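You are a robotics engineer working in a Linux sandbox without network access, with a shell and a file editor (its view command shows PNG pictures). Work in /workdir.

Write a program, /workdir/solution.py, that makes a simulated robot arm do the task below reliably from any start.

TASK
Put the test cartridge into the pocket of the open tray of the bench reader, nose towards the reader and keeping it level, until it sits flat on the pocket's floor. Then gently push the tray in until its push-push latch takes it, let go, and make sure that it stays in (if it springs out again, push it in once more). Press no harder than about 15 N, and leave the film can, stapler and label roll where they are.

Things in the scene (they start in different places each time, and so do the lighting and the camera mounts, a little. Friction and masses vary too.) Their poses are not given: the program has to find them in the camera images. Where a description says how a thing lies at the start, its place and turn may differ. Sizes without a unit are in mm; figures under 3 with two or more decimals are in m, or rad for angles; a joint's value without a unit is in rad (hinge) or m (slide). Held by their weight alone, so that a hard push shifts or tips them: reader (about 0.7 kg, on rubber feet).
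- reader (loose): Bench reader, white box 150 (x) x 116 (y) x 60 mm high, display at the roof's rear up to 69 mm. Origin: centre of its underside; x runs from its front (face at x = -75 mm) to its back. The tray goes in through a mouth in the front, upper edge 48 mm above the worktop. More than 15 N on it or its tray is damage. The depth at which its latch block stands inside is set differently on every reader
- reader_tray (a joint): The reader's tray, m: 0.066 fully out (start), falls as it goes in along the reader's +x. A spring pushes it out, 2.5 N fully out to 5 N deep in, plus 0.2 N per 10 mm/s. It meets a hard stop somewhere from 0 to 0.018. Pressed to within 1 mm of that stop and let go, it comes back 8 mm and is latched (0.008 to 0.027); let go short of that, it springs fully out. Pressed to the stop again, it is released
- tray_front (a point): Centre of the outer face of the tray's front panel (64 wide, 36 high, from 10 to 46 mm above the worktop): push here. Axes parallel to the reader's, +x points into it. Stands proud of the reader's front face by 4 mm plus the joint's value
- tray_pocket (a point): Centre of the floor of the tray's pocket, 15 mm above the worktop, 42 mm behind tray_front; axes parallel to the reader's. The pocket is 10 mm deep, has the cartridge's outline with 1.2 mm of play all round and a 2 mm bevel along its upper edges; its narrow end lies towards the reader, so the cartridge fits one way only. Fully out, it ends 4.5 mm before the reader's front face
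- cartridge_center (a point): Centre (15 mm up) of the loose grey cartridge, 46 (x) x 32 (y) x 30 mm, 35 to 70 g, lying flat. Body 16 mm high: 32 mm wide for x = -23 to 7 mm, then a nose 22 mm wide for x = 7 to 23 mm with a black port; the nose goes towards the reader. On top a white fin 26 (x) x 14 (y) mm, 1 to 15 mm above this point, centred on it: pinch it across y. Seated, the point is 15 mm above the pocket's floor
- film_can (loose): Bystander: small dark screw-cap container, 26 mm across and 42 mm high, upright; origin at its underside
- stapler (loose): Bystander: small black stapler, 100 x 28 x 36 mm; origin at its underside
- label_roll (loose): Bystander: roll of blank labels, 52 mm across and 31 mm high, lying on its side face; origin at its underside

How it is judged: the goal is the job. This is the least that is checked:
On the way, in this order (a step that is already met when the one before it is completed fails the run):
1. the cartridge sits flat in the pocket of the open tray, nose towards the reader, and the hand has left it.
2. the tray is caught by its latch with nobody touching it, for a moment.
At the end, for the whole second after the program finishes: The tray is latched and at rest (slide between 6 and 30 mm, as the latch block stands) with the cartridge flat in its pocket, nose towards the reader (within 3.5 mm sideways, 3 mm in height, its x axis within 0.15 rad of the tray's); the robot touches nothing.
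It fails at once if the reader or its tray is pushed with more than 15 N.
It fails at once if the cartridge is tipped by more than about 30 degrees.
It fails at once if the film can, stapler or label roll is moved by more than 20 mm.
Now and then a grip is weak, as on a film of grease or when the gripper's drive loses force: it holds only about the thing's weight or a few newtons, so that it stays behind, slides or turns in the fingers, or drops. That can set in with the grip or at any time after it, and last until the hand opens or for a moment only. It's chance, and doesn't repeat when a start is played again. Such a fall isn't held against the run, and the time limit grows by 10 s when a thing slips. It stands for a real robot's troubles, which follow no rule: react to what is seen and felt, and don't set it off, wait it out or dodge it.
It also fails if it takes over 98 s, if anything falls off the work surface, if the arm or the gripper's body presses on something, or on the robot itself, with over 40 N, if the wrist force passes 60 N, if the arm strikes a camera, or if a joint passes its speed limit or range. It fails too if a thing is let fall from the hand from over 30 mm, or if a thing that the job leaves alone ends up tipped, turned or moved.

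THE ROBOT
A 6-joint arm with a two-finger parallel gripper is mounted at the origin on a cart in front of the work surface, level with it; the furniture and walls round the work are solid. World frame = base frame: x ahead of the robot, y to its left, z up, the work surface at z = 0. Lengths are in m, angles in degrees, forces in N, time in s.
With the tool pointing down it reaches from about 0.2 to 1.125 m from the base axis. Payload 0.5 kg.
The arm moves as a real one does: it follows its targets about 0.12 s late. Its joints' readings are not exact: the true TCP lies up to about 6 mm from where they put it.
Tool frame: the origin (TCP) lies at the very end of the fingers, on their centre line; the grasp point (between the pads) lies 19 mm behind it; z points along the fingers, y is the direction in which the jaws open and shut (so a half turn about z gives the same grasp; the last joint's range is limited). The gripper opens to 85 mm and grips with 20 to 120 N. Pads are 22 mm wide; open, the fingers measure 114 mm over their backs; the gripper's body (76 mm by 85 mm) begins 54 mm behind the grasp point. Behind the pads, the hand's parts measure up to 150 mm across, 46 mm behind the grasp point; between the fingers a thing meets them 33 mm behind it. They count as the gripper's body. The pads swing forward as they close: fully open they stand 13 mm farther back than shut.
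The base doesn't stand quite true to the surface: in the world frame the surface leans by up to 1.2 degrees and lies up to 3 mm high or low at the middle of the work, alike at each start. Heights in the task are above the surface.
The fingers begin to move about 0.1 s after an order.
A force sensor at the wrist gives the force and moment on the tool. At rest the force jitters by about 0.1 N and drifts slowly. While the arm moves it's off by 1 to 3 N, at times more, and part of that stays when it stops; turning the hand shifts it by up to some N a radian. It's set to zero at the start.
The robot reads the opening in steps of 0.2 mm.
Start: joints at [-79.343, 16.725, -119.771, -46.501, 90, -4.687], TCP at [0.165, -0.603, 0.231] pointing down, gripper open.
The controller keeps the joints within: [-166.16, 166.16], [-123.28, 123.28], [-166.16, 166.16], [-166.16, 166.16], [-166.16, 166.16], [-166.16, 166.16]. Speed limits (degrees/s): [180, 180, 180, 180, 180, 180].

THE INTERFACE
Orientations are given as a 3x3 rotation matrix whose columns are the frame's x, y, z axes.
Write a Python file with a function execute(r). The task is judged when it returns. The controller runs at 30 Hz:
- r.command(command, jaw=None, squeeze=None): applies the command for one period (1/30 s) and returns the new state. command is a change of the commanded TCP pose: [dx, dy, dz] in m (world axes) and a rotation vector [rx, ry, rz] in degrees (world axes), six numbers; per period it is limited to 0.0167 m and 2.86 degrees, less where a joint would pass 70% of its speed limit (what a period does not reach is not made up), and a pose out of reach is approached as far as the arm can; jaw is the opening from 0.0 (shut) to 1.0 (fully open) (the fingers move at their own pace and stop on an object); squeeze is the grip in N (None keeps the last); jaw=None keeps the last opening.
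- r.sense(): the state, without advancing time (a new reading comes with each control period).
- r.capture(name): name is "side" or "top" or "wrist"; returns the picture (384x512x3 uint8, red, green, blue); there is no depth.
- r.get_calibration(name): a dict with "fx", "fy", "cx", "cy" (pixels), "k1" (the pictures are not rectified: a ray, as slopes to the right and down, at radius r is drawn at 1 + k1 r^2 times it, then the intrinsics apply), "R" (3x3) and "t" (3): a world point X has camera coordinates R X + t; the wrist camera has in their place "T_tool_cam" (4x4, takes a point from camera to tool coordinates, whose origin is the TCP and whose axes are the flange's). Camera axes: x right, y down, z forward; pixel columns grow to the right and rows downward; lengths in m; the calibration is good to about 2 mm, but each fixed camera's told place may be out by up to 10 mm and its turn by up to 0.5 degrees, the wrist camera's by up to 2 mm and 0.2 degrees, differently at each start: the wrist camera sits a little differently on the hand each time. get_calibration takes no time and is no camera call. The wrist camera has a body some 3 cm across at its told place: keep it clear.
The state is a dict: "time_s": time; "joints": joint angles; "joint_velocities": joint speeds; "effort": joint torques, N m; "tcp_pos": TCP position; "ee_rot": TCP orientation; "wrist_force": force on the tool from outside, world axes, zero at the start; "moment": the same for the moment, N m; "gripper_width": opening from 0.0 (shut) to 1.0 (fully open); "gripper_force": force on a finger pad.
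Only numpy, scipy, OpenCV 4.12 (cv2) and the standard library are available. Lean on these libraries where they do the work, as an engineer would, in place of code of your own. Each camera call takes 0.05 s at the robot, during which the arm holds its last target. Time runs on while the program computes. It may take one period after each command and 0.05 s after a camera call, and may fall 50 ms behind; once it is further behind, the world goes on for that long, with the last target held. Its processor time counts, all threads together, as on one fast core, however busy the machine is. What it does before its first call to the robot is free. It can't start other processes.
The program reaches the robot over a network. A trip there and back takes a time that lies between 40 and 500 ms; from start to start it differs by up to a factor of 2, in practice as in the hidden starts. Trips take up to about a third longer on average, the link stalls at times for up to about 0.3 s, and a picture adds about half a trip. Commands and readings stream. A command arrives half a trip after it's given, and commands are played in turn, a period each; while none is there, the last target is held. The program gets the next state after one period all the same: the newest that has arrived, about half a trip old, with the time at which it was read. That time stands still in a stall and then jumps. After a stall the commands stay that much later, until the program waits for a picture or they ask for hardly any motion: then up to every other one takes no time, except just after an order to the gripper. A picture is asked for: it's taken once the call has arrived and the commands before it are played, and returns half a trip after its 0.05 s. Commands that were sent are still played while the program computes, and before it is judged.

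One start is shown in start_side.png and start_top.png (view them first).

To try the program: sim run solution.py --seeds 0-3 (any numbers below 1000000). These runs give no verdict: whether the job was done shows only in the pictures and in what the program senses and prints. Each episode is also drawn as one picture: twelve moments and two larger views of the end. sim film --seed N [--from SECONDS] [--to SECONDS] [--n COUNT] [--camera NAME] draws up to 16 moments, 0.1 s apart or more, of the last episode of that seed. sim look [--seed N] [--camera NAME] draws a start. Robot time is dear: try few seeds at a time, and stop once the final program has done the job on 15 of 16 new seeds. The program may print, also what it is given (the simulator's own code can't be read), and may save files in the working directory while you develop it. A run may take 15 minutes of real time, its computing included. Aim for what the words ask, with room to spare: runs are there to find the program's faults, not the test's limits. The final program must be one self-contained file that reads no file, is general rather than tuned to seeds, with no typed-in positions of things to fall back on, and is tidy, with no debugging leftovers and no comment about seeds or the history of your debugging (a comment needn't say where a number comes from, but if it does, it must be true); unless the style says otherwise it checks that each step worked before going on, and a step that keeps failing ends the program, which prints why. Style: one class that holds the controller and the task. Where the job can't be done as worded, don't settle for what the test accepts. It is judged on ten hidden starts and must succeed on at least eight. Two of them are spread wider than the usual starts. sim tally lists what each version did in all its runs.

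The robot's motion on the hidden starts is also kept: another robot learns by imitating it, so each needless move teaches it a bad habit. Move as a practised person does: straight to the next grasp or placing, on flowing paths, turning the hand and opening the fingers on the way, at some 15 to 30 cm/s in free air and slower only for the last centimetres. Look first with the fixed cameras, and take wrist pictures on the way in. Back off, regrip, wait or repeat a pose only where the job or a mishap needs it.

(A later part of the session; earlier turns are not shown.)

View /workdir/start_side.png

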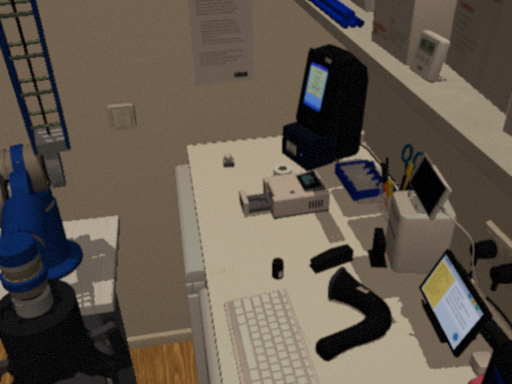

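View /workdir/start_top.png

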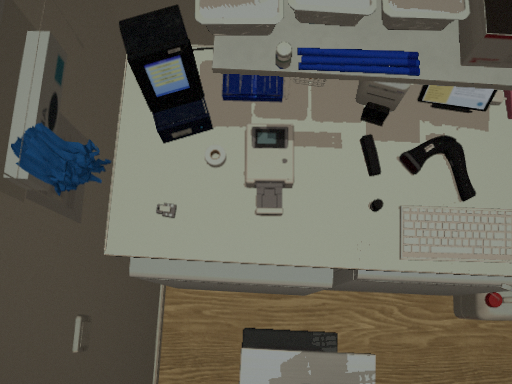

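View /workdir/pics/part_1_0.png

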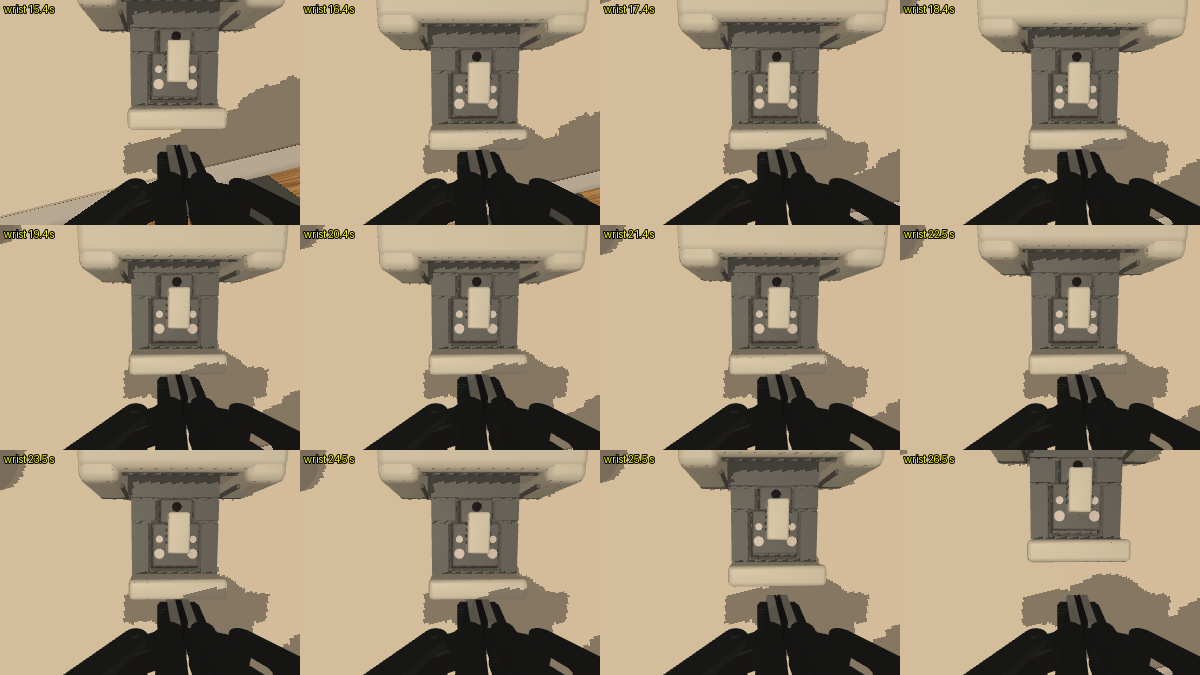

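```bash
cd /workdir/dev; cat > task.py <<'E'
# ---------------------------------------------------------------- the task

RATE = 30
JAW_RANGE = 85.0
TOOL_TO_HAND = pose(rotvec=(180, 0, 0))
SHOULDER_OFFSET = 51.0  # the arm's plane passes the base axis at this distance
WRIST_LIMIT = 163.0  # of the last joint, with a margin
TURN_SPEED = 80.0

FIN_WIDTH, JAWS_CLEAR, SQUEEZE = 14.0, 30.0, 40.0
GRIP = pose((0, 0, 19.5))  # the hand in the cartridge's frame
OVER_BYSTANDERS, OVER_READER = 56.0, 76.0  # carrying heights of the cartridge's underside
POCKET_FLOOR, POCKET_RIM = 15.0, 25.0
TRAY_FRONT, TRAY_TRAVEL = -42.0, 66.0
STOP_RANGE = 18.0  # the tray's hard stop lies within this last part of its travel
PUSH_HEIGHT = 29.0
HOLD_DOWN = 2.5  # N on the tray while pushing: lifted even slightly, the reader slides on its feet


class Failure(Exception):
    """The job can't go on."""


class CartridgeLoader:
    def __init__(self, robot):
        self.robot = robot
        self.cartridge_far, self.reader_far = cartridge_model(3), reader_model(5)
        self.cartridge_near, self.reader_near = cartridge_model(1.2), reader_model(2)
        self.cartridge_on_tray = cartridge_model(1.2, on_tray=True)
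        self.state = robot.sense()
        self.stale = 0  # periods since the last fresh reading
        self.delays = []  # how long the wrist pictures took: about the time from an order to feeling it
        self.target = None  # commanded hand pose: x, y, z, yaw (not wrapped), pitch, roll
        self.home = self.hand()
        self.opening, self.squeeze = JAW_RANGE, SQUEEZE
        self.reader = None  # the reader's pose
        self.last_held = None  # where the cartridge was last felt between the fingers

    # ------------------------------------------------------------ sensing

    def hand(self):
        T = pose(self.state["tcp_pos"] * 1000)
        T[:3, :3] = self.state["ee_rot"]
        return T @ TOOL_TO_HAND

    def width(self):
        return self.state["gripper_width"] * JAW_RANGE

    def holding(self):
        if abs(self.width() - FIN_WIDTH) > 3.5:
            return False
        self.last_held = self.hand() @ inv(GRIP)
        return True

    def gripping_firmly(self):
        return self.holding() and self.state["gripper_force"] > SQUEEZE / 2

    def force(self):
        """The force on the hand, in the reader's axes."""
        return self.state["wrist_force"] @ self.reader[:3, :3]

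    def hand_in_reader(self):
        return inv(self.reader) @ self.hand()

    def look_from_top(self):
        picture, calibration = self.robot.capture("top"), self.robot.get_calibration("top")
        self.state = self.robot.sense()
        from_world = pose(calibration["t"] * 1000)
        from_world[:3, :3] = calibration["R"]
        return make_view(picture, calibration, inv(from_world))

    def look(self):
        """A wrist picture, with the fingers masked."""
        self.hold(0.17)
        asked = self.state["time_s"]
        picture, calibration = self.robot.capture("wrist"), self.robot.get_calibration("wrist")
        self.state = self.robot.sense()
        self.delays.append(self.state["time_s"] - asked)
        mount = np.array(calibration["T_tool_cam"])
        mount[:3, 3] *= 1000
        hand, half = self.hand(), self.width() / 2
        view = make_view(picture, calibration, hand @ TOOL_TO_HAND @ mount)
        for side in (-1, 1):
            hide(view, hand, ((-13, 13), (side * (half - 2), side * (half + 10)), (-2, 45)))
            hide(view, hand, ((-14, 14), (side * (half + 4), side * (half + 18)), (15, 45)))
        hide(view, hand, ((-20, 20), (-75, 75), (45, 70)))
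        if np.linalg.norm(hand[:3, 3] - self.target[:3]) > 3:
            self.anchor()
        return view

    # ------------------------------------------------------------ motion

    @staticmethod
    def orientation(target):
        return Rotation.from_euler("ZYX", target[3:], degrees=True)

    def commanded(self):
        return pose(self.target[:3], self.orientation(self.target).as_rotvec(degrees=True))

    def anchor(self):
        """Takes the resting arm's reading as its commanded pose, which the robot doesn't report."""
        self.state = self.robot.sense()
        hand, joints = self.hand(), self.state["joints"]
        yaw, pitch, roll = Rotation.from_matrix(hand[:3, :3]).as_euler("ZYX", degrees=True)
        about = joints[0] - joints[5]
        self.target = np.array([*hand[:3, 3], about + wrap(yaw - about), pitch, roll])

    def target_for(self, T):
        """The target for the hand pose T, with a yaw that the last joint reaches. In the few degrees
        that it doesn't, the nearest yaw will do: the closing jaws square the cartridge up."""
        x, y, z = T[:3, 3]
        yaw, pitch, roll = Rotation.from_matrix(T[:3, :3]).as_euler("ZYX", degrees=True)
        base = np.degrees(np.arctan2(y, x) - np.arcsin(SHOULDER_OFFSET / np.hypot(x, y)))
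        twist = self.target[3] + wrap(yaw - self.target[3]) - base
        if abs(twist) > WRIST_LIMIT + 22 or abs(wrap(yaw - self.target[3])) > 45:
            twist = wrap(twist)
        return np.array([x, y, z, base + np.clip(twist, -WRIST_LIMIT, WRIST_LIMIT), pitch, roll])

    def step(self, target):
        turn = self.orientation(target) * self.orientation(self.target).inv()
        before = self.state["time_s"]
        self.state = self.robot.command(
            np.r_[(target[:3] - self.target[:3]) / 1000, turn.as_rotvec(degrees=True)],
            jaw=self.opening / JAW_RANGE, squeeze=self.squeeze)
        self.stale = self.stale + 1 if self.state["time_s"] == before else 0
        self.target = np.array(target)

    def hold(self, seconds):
        for _ in range(round(seconds * RATE)):
            self.step(self.target)

    def advance(self, velocity):
        """One period at a velocity in the reader's axes; none while the link stalls and nothing is felt."""
        shift = self.reader[:3, :3] @ velocity / RATE * (self.stale < 2)
        self.step(self.target + [*shift, 0, 0, 0])

    def feeling_speed(self, overrun):
        """The speed at which the hand runs on by `overrun` mm before a touch can stop it."""
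        return overrun / max(np.median(self.delays), 0.25)

    def move(self, *legs, blend=0.5, while_=lambda: True, run_on=False):
        """Flows through the legs, each a hand pose and a speed, rounding the corners over `blend` seconds.
        With run_on it doesn't brake at the end. Stops early and returns False if while_() fails."""
        path = [self.target]
        for T, speed in legs:
            goal = self.target_for(T)
            change = goal - path[-1]
            seconds = max(np.linalg.norm(change[:3]) / speed, np.linalg.norm(change[3:]) / TURN_SPEED)
            path += list(np.linspace(path[-1], goal, int(seconds * RATE) + 2)[1:])
        half = round(blend * RATE / 2)
        window = np.hanning(2 * half + 3)[1:-1]
        path = np.pad(path, ((half, 0), (0, 0)), mode="edge")
        path = np.vstack([path, path[-1] + run_on * np.outer(np.arange(1, half + 1), path[-1] - path[-2])])
        path = convolve1d(path, window / window.sum(), axis=0, mode="nearest")
        for target in path[:-half] if run_on else path:
            velocity = target - self.target
            self.step(target)
            if not while_():
                for share in np.linspace(1, 0, 7)[1:]:
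                    self.step(self.target + share * velocity)
                return False
        return True

    def set_jaws(self, opening):
        """Waits until the fingers are there or have come to rest on something."""
        self.opening = opening
        first, widths = self.width(), []
        for _ in range(2 * RATE):
            self.step(self.target)
            if not self.stale:
                widths.append(self.width())
            stopped = len(widths) > 3 and abs(widths[-1] - first) > 2 and np.ptp(widths[-3:]) < 0.3
            if stopped or abs(self.width() - opening) < 3:
                return

    def raised(self, height):
        """The commanded pose, lifted to at least this height above the worktop."""
        T = self.commanded()
        T[2, 3] = max(T[2, 3], self.reader[2, 3] + height)
        return T

    # ------------------------------------------------------------ finding things

    def find_reader_from_top(self, view):
        middle = pose(back_project(view, view.centre, 0))
        _, T = search(view, self.reader_far, turned(middle, range(-56, 57, 8)), 450, shrink=2)[0]
        score, T = search(view, self.reader_far, turned(T, range(-6, 7, 3)), 15)[0]
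        if score < 0.45:
            return None
        return levelled(fit(view, self.reader_far, T, (10, 10, 0.1, 0.1, 0.1, 5), spans=(2, 2))[0])

    def find_cartridge_from_top(self, view):
        middle = pose(back_project(view, view.centre, 0))
        places = []
        for _, T in search(view, self.cartridge_far, turned(middle, range(0, 360, 20)), 480, peaks=3):
            if all(np.linalg.norm(T[:3, 3] - other[:3, 3]) > 30 for other in places):
                places.append(T)
        guesses = [T for place in places[:3] for T in turned(place, (-20, -10, 0, 10, 20, 170, 180, 190))]
        score, T = search(view, self.cartridge_far, guesses, 10)[0]
        return T if score > 0.6 else None

    def find_cartridge(self, view, rough):
        """The cartridge lying flat on the worktop near the rough pose, or None."""
        _, T = search(view, self.cartridge_far, turned(rough, (-14, -7, 0, 7, 14, 180)), 40, shrink=2)[0]
        T, quality = fit(view, self.cartridge_near, T, (20, 20, 10, 1, 1, 10))
        print('DBG cart', round(quality, 2), T[:3, 3], round(yaw_of(T), 1), (inv(rough) @ T)[:3, 3])
        return levelled(T) if quality > 0.65 else None

    def find_fallen(self, view, rough):
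        """The cartridge anywhere in view, on the worktop, the tray or the reader's roof, or None."""
        best, best_quality = None, 0.6
        for model, height in ((self.cartridge_near, 0), (self.cartridge_on_tray, 20), (self.cartridge_near, 60)):
            level = pose((*rough[:2, 3], self.reader[2, 3] + height))
            _, T = search(view, model, turned(level, range(0, 360, 15)), 150, shrink=2)[0]
            leaning = [T @ pose(rotvec=(a, b, c)) for a in (-15, 0, 15) for b in (-15, 0, 15) for c in (-5, 5)]
            for _, T in search(view, model, leaning, 8)[:3]:
                T, quality = fit(view, model, T, (10, 10, 10, 10, 10, 10), spans=(5, 5, 4, 3, 2, 2))
                print('DBG fallen', height, round(quality, 2), (inv(self.reader) @ T)[:3, 3], round(yaw_of(T), 1), round(tilt_of(T), 1))
                if quality > best_quality:
                    best, best_quality = T, quality
            if best_quality > 0.8:
                break
        return levelled(best) if best is not None and tilt_of(best) < 4 else best

    def find_held(self, view):
        """The cartridge between the fingers, where it may have slid or turned, or None."""
        nominal = self.hand() @ inv(GRIP)
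        for pitches, drops, slack in (([0], [0], 3), (range(-24, 25, 8), (0, 4, 8), 8)):
            guesses = [self.hand() @ pose((0, 0, -drop), (0, pitch, 0)) @ inv(GRIP)
                       for pitch in pitches for drop in drops]
            _, T = search(view, self.cartridge_near, guesses, 10)[0]
            T, quality = fit(view, self.cartridge_near, T, (5, 3, slack, 0.5, slack, 1), prior=nominal)
            print('DBG held', round(quality, 2), (inv(nominal) @ T)[:3, 3], turn_of(inv(nominal) @ T))
            if quality > (0.8 if len(guesses) == 1 else 0.55):
                return T
        return None

    def update_reader(self, view, reach):
        """Refines the reader's pose from a wrist picture of its open tray. Returns whether it was seen."""
        T = levelled(self.reader)
        if reach:
            _, T = search(view, self.reader_far, turned(T, (-3, 0, 3)), reach, shrink=2)[0]
        T, quality = fit(view, self.reader_near, T, (20, 20, 10, 0.7, 0.7, 10), spans=(7, 5, 3, 2, 2))
        print('DBG reader', round(quality, 2), T[:3, 3], round(yaw_of(T), 2), T[:2, 2] * 57.3, (inv(self.reader) @ T)[:3, 3])
        if quality > 0.6:
            self.reader = T
        return quality > 0.6

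    def is_seated(self, cartridge):
        T = inv(self.reader @ pose((0, 0, POCKET_FLOOR))) @ cartridge
        print('DBG seated', T[:3, 3], turn_of(T))
        return np.abs(T[:3, 3]).max() < 3.5 and np.linalg.norm(turn_of(T)) < 7

    def sees_seated(self, view):
        _, T = search(view, self.cartridge_on_tray, [self.reader @ pose((0, 0, POCKET_FLOOR))], 8)[0]
        T, quality = fit(view, self.cartridge_on_tray, T, (5, 5, 5, 3, 3, 5))
        print('DBG seatq', round(quality, 2))
        return quality > 0.55 and self.is_seated(T)

    def sees_tray_in(self, view, pushed):
        """Whether the picture shows the tray pushed in by about this much rather than out."""
        def score(travel):
            return search(view, reader_model(4, travel), [self.reader], 40, shrink=2)[0][0]
        print('DBG trayin', score(pushed), score(0))
        return score(pushed) > score(0)

    # ------------------------------------------------------------ the cartridge

    def survey(self):
        """The rough poses of the reader and the cartridge, from the top camera."""
        for _ in range(3):
            view = self.look_from_top()
            reader, cartridge = self.find_reader_from_top(view), self.find_cartridge_from_top(view)
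            if reader is not None and cartridge is not None:
                return reader, cartridge
        raise Failure("the top camera doesn't show the reader and an upright cartridge")

    def approach(self):
        """Finds both things and brings the hand over the cartridge. Returns its exact pose or None."""
        self.reader, rough = self.survey()
        self.anchor()
        self.opening = JAWS_CLEAR
        self.move((rough @ pose((-25, 0, 90)), 280))
        view = self.look()
        cartridge = self.find_cartridge(view, rough)
        if cartridge is None:
            cartridge = self.find_fallen(view, rough)
        else:  # the top camera is out by about as much at the reader
            self.reader = pose(cartridge[:3, 3] - rough[:3, 3]) @ self.reader
        self.anchor()
        return cartridge

    def find_again(self):
        """Looks for the cartridge below where it left the fingers, and else starts over from afar."""
        rough = levelled(self.last_held)
        rough[2, 3] = self.reader[2, 3]
        self.opening = JAWS_CLEAR
        self.move((self.raised(85), 200), (rough @ pose((-20, 0, 100)), 220))
        cartridge = self.find_fallen(self.look(), rough)
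        if cartridge is None:
            self.move((self.home, 280))
            cartridge = self.approach()
        return cartridge

    def pick_up(self, cartridge):
        """Takes hold of the fin. Returns whether the grip is firm."""
        if tilt_of(cartridge) > 35:
            raise Failure("the cartridge has tipped over")
        self.last_held = cartridge
        above = cartridge @ pose((0, 0, 28)) @ GRIP
        legs = [(above, 160), (cartridge @ GRIP, 80)]
        if np.linalg.norm(above[:2, 3] - self.target[:2]) > 60 or abs(self.target_for(above)[3] - self.target[3]) > 30:
            legs.insert(0, (cartridge @ pose((0, 0, 65)) @ GRIP, 220))
        self.move(*legs, blend=0.4)
        for _ in range(2):
            self.set_jaws(0.0)
            self.anchor()
            if self.gripping_firmly():
                return True
            print('DBG weak at grip', self.width(), self.state['gripper_force'])
            self.set_jaws(JAWS_CLEAR)
        return False

    def carry(self):
        """Carries the cartridge to just beside the tray. Returns whether it is still in the hand."""
        start = self.hand_in_reader()[:3, 3]
        beside = np.array([-20.0, np.copysign(68, start[1]), 0])
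        x, y, _ = np.linspace(start, beside, 30).T
        passes_reader = np.hypot(np.maximum(28 - x, 0), np.maximum(np.abs(y) - 58, 0)).min() < 45
        beside[2] = max(OVER_READER if passes_reader else OVER_BYSTANDERS, start[2] - GRIP[2, 3] + 15) + GRIP[2, 3]
        return self.move((self.raised(beside[2]), 160), (levelled(self.reader) @ pose(beside), 240),
                         while_=self.holding)

    def measure_grip(self):
        """The hand's pose in the cartridge's frame, from one picture that also places the pocket."""
        for _ in range(3):
            view = self.look()
            if not self.holding():
                return None
            held = self.find_held(view)
            if held is not None:
                hide(view, held, ((-25, 25), (-18, 18), (0, 30)))
                if self.update_reader(view, 35):
                    return inv(held) @ self.hand()
        raise Failure("the wrist camera doesn't show the held cartridge and the open tray")

    def lower(self, grip):
        """Lowers the cartridge until it touches. Returns the height above the pocket's floor at which
        it did, or None if it left the fingers."""
        def height_of(hand):
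            return (inv(self.reader) @ hand @ inv(grip))[2, 3] - POCKET_FLOOR

        def over_pocket(height):
            return self.reader @ pose((0, 0, height)) @ grip

        if not self.move((over_pocket(52), 150), (over_pocket(POCKET_RIM + 10), 80), (over_pocket(POCKET_RIM + 3), 25),
                         blend=0.4, while_=self.holding, run_on=True):
            return None
        slow, forces = self.feeling_speed(0.6), []
        for _ in range(10 * RATE):
            height = height_of(self.commanded())
            self.advance((0, 0, -np.interp(height, (1.5, 4, 11, 13), (slow, 9, 9, 25))))
            if not self.holding():
                return None
            forces.append(self.force()[2])
            rise = forces[-1] - np.median(forces[-25:])
            if rise > (1.2 if height < 2 else 3.0) or height < -3:
                break
        touched = height_of(self.hand())
        self.step(self.target + [0, 0, max(touched - height_of(self.commanded()), 0), 0, 0, 0])
        print('DBG touch', round(touched, 2), round(height, 2), round(rise, 2), self.delays)
        return touched

    def insert(self):
        """Sets the held cartridge into the pocket and lets go. Returns False if it was lost on the way."""
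        for _ in range(3):
            grip = self.measure_grip() if self.carry() else None
            touched = None if grip is None else self.lower(grip)
            if touched is None:
                return False
            if touched < 6:
                self.set_jaws(JAWS_CLEAR)
                return True
            print("The cartridge caught on the pocket's rim; measuring again.")
        raise Failure("the cartridge keeps catching on the pocket's rim")

    def withdraw(self):
        """Hops over the tray's panel to where the push begins. Returns whether the cartridge is seen seated."""
        self.move((self.raised(66), 150), (self.pusher(-24, 60), 200), blend=0.4)
        view = self.look()
        self.update_reader(view, 0)
        return self.sees_seated(view)

    def load_cartridge(self):
        cartridge = self.approach()
        for _ in range(5):
            if cartridge is None:
                raise Failure("no upright cartridge is seen from the wrist camera")
            placed = self.is_seated(cartridge) or (self.pick_up(cartridge) and self.insert())
            if placed and self.withdraw():
                return
            print("The cartridge isn't in the hand or the pocket; looking for it.")
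            cartridge = self.find_again()
        raise Failure("the cartridge keeps slipping or missing the pocket")

    # ------------------------------------------------------------ the tray

    def pusher(self, pushed, height):
        """The hand pose, leaning a little, whose fingertips' edge stands `pushed` mm into the tray's travel."""
        return self.reader @ pose((TRAY_FRONT + pushed, 0, height), (0, -5, 0)) @ pose((-11, 0, 0))

    def pushed_by(self, hand):
        return apply(inv(self.reader) @ hand, (11, 0, 0))[0] - TRAY_FRONT

    def push_to_stop(self, zero, firmness):
        """Pushes until the force jumps above the spring's by `firmness`. Returns how far in that was."""
        slow, forces = self.feeling_speed(1.4), []
        for _ in range(20 * RATE):
            pushed = self.pushed_by(self.commanded())
            to_go = TRAY_TRAVEL - STOP_RANGE - pushed
            push, _, down = (self.force() - zero) * [-1, 1, 1]
            touching = self.pushed_by(self.hand()) > 2
            sink = np.clip(0.15 * (HOLD_DOWN - down), -0.5, 0.8) if touching else 0.8
            self.advance((np.interp(to_go, (2, 12), (slow, 35)), 0, -sink))
            forces.append(push)
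            if push > 8.5 or pushed > TRAY_TRAVEL + 4:
                break
        return self.pushed_by(self.hand())

    def close_tray(self):
        self.opening, self.squeeze = 1.0, 20.0
        zero = self.force()
        self.move((self.pusher(-12, PUSH_HEIGHT + 3), 110), (self.pusher(-2, PUSH_HEIGHT), 35), blend=0.4, run_on=True)
        stop = self.push_to_stop(zero, 1.2)
        print('DBG stop', stop)
        self.hold(0.5)
        self.move((pose(-22 * self.reader[:3, 0]) @ self.commanded(), 50), blend=0.4)
        view = self.look()
        print('DBG', self.force() - zero, self.state['gripper_force'])
        self.sees_tray_in(view, stop - 8)

    def run(self):
        self.load_cartridge()
        self.close_tray()


def execute(r):
    try:
        CartridgeLoader(r).run()
    except Failure as failure:
        print(f"Stopped: {failure}.")
E
cat head.py task.py wrap.py > run.py; cd ..; sim run dev/run.py --seeds 0-2
```

```text
seed 0: ran (27.96 s, 0.33 s of it while the program computed)
  peaks (forces smoothed over 0.04 s; joint_speed as a share of its limit): {'wrist_N': 5.25, 'joint_speed': 0.5}
  printed:
    DBG cart 0.91 [526.09 -92.63  -4.83] 88.7 [-2.99  3.79 -4.83]
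    DBG seated [ 135.38 -192.71  -15.  ] [  0.     0.   102.56]
    DBG held 0.9 [-0.35 -0.99  0.79] [-0.   -1.63  0.45]
    DBG reader 0.9 [438.6  129.74   0.02] -13.81 [ 0.22 -1.04] [-2.96  2.12  4.85]
    DBG touch 0.3 0.02 1.29 [0.40829999999999966, 0.40830000000000055]
    DBG reader 0.92 [438.55 128.5   -2.13] -13.74 [-0.09 -0.14] [ 0.26 -1.25 -2.13]
    DBG seatq 0.75
    DBG seated [-0.32  0.88  0.37] [-0.08  0.58 -0.36]
    DBG stop 68.45439772162439
    DBG [-2.66  0.35  2.72] 1.3096880377270281
    Traceback (most recent call last):
      File "/workdir/dev/run.py", line 742, in execute
        try: _execute(P())
             ~~~~~~~~^^^^^
      File "/workdir/dev/run.py", line 725, in execute
        CartridgeLoader(r).run()
        ~~~~~~~~~~~~~~~~~~~~~~^^
      File "/workdir/dev/run.py", line 720, in run
        self.close_tray()
        ~~~~~~~~~~~~~~~^^
      File "/workdir/dev/run.py", line 716, in close_tray
        self.sees_tray_in(view, stop - 8)
        ~~~~~~~~~~~~~~~~~^^^^^^^^^^^^^^^^
      File "/workdir/dev/run.py", line 540, in sees_tray_in
        print('DBG trayin', score(pushed), score(0))
                            ~~~~~^^^^^^^^
      File "/workdir/dev/run.py", line 539, in score
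        return search(view, reader_model(4, travel), [self.reader], 40, shrink=2)[0][0]
               ~~~~~~~~~~~~~~~~~~~~~~~~~~~~~~~~~~~~~~~~~~~~~~~~~~~~~~~~~~~~~~~~~~^^^
    IndexError: list index out of range
    
    log 2
seed 1: ran (49.48 s, 0.88 s of it while the program computed)
  peaks (forces smoothed over 0.04 s; joint_speed as a share of its limit): {'wrist_N': 13.29, 'joint_speed': 0.48}
  printed:
    DBG cart 0.98 [ 550.44 -144.31   -5.84] 148.9 [-17.92  11.38  -5.84]
    DBG seated [ -32.07 -250.4   -15.  ] [  0.     0.   136.82]
    The cartridge isn't in the hand or the pocket; looking for it.
    DBG fallen 0 0.97 [ -32.55 -252.48    1.12] 143.3 1.1
    DBG fallen 0 0.97 [ -32.55 -252.47    1.13] 143.3 1.1
    DBG fallen 0 0.97 [ -32.54 -252.49    1.11] 143.3 1.1
    DBG seated [ -32.55 -252.48  -13.88] [  0.    0.  131.2]
    DBG held 0.83 [ 2.13  0.77 -0.88] [-0.08 -0.67 -0.17]
    DBG reader 0.95 [526.22 111.82  -1.89] 12.7 [ 0.09 -0.95] [-2.09  5.12  3.95]
    DBG touch 1.22 0.92 1.37 [0.4916999999999998, 0.5500000000000007, 0.48329999999999984]
    DBG reader 0.76 [524.64 111.67   5.59] 12.82 [-0.23 -0.03] [-1.56  0.33  7.48]
    DBG seatq 0.81
    DBG seated [ 1.31 -1.77 -8.67] [ 0.13 -0.08 -0.29]
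    The cartridge isn't in the hand or the pocket; looking for it.
    DBG fallen 0 0.11 [-37.14  82.6    2.09] 101.5 16.5
    DBG fallen 0 0.18 [-36.46  86.28  -7.39] 100.6 30.5
    DBG fallen 0 0.13 [-37.47  82.99   0.85] 101.8 16.2
    DBG fallen 20 0.71 [3.14 0.78 9.87] 12.9 1.7
    DBG fallen 20 0.44 [ 7.56 -0.45 14.78] 12.3 17.2
    DBG fallen 20 0.71 [3.13 0.79 9.86] 12.9 1.7
    DBG fallen 60 0.33 [17.39  2.28 53.73] 12.2 7.6
    DBG fallen 60 0.2 [15.62  1.69 65.17] 18.5 14.6
    DBG fallen 60 0.24 [ 9.19  2.25 51.6 ] 13.1 2.3
    DBG seated [ 3.14  0.78 -5.13] [0.03 0.23 0.06]
    DBG held 0.92 [-2.08  1.17 -1.02] [0.04 0.57 0.06]
    DBG reader 0.94 [523.95 113.27  -1.97] 12.37 [ 0.02 -0.98] [-0.35  1.72 -7.55]
    DBG touch 10.45 6.28 5.0 [0.4916999999999998, 0.5500000000000007, 0.48329999999999984, 0.5167000000000002, 0.47499999999999787, 0.48329999999999984]
    The cartridge caught on the pocket's rim; measuring again.
    DBG held 0.92 [-2.06  1.16 -1.06] [0.04 0.46 0.08]
    DBG reader 0.69 [522.23 112.52  -3.36] 11.46 [ 0.74 -0.18] [-1.85 -0.39 -1.38]
    DBG touch 3.13 1.71 3.57 [0.4916999999999998, 0.5500000000000007, 0.48329999999999984, 0.5167000000000002, 0.47499999999999787, 0.48329999999999984, 0.5167000000000002]
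    DBG reader 0.9 [520.46 112.11  -3.77] 11.71 [-0.15 -0.13] [-1.81 -0.06 -0.43]
    DBG seatq 0.87
    DBG seated [ 1.51 -0.35  0.3 ] [-0.    0.88 -0.59]
    DBG stop 67.70460359869413
    DBG [-2.49  2.3   0.77] 1.2203364120796323
    Traceback (most recent call last):
      File "/workdir/dev/run.py", line 742, in execute
        try: _execute(P())
             ~~~~~~~~^^^^^
      File "/workdir/dev/run.py", line 725, in execute
        CartridgeLoader(r).run()
        ~~~~~~~~~~~~~~~~~~~~~~^^
      File "/workdir/dev/run.py", line 720, in run
        self.close_tray()
        ~~~~~~~~~~~~~~~^^
      File "/workdir/dev/run.py", line 716, in close_tray
        self.sees_tray_in(view, stop - 8)
        ~~~~~~~~~~~~~~~~~^^^^^^^^^^^^^^^^
      File "/workdir/dev/run.py", line 540, in sees_tray_in
        print('DBG trayin', score(pushed), score(0))
                            ~~~~~^^^^^^^^
      File "/workdir/dev/run.py", line 539, in score
        return search(view, reader_model(4, travel), [self.reader], 40, shrink=2)[0][0]
               ~~~~~~~~~~~~~~~~~~~~~~~~~~~~~~~~~~~~~~~~~~~~~~~~~~~~~~~~~~~~~~~~~~^^^
    IndexError: list index out of range
    
    log 4
seed 2: ran (26.15 s, 0.29 s of it while the program computed)
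  peaks (forces smoothed over 0.04 s; joint_speed as a share of its limit): {'wrist_N': 6.68, 'joint_speed': 0.25}
  printed:
    DBG cart 0.87 [ 542.95 -105.19   -5.54] -58.5 [ -2.22 -10.19  -5.54]
    DBG seated [  69.35 -192.24  -15.  ] [  0.     0.   -46.47]
    DBG held 0.9 [-0.71 -0.55  0.62] [0.07 0.59 0.01]
    DBG reader 0.81 [513.53  97.02  -2.45] -11.52 [ 0.73 -0.75] [-1.52 -0.58  3.09]
    DBG touch 1.54 0.99 1.41 [0.36660000000000004, 0.39170000000000016]
    DBG reader 0.94 [511.87  95.96  -3.97] -11.85 [ 0.16 -0.13] [-1.4  -1.39 -1.53]
    DBG seatq 0.71
    DBG seated [1.51 0.87 0.51] [-0.44  0.45 -0.01]
    DBG stop 68.37247187032138
    DBG [ 0.12 -0.19  0.16] 0.0
    Traceback (most recent call last):
      File "/workdir/dev/run.py", line 742, in execute
        try: _execute(P())
             ~~~~~~~~^^^^^
      File "/workdir/dev/run.py", line 725, in execute
        CartridgeLoader(r).run()
        ~~~~~~~~~~~~~~~~~~~~~~^^
      File "/workdir/dev/run.py", line 720, in run
        self.close_tray()
        ~~~~~~~~~~~~~~~^^
      File "/workdir/dev/run.py", line 716, in close_tray
        self.sees_tray_in(view, stop - 8)
        ~~~~~~~~~~~~~~~~~^^^^^^^^^^^^^^^^
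      File "/workdir/dev/run.py", line 540, in sees_tray_in
        print('DBG trayin', score(pushed), score(0))
                            ~~~~~^^^^^^^^
      File "/workdir/dev/run.py", line 539, in score
        return search(view, reader_model(4, travel), [self.reader], 40, shrink=2)[0][0]
               ~~~~~~~~~~~~~~~~~~~~~~~~~~~~~~~~~~~~~~~~~~~~~~~~~~~~~~~~~~~~~~~~~~^^^
    IndexError: list index out of range
    
    log 3
seed 0 drawn, picture: /workdir/pics/film_16_0.png
seed 1 drawn, picture: /workdir/pics/film_16_1.png
seed 2 drawn, picture: /workdir/pics/film_16_2.png
3 run
```

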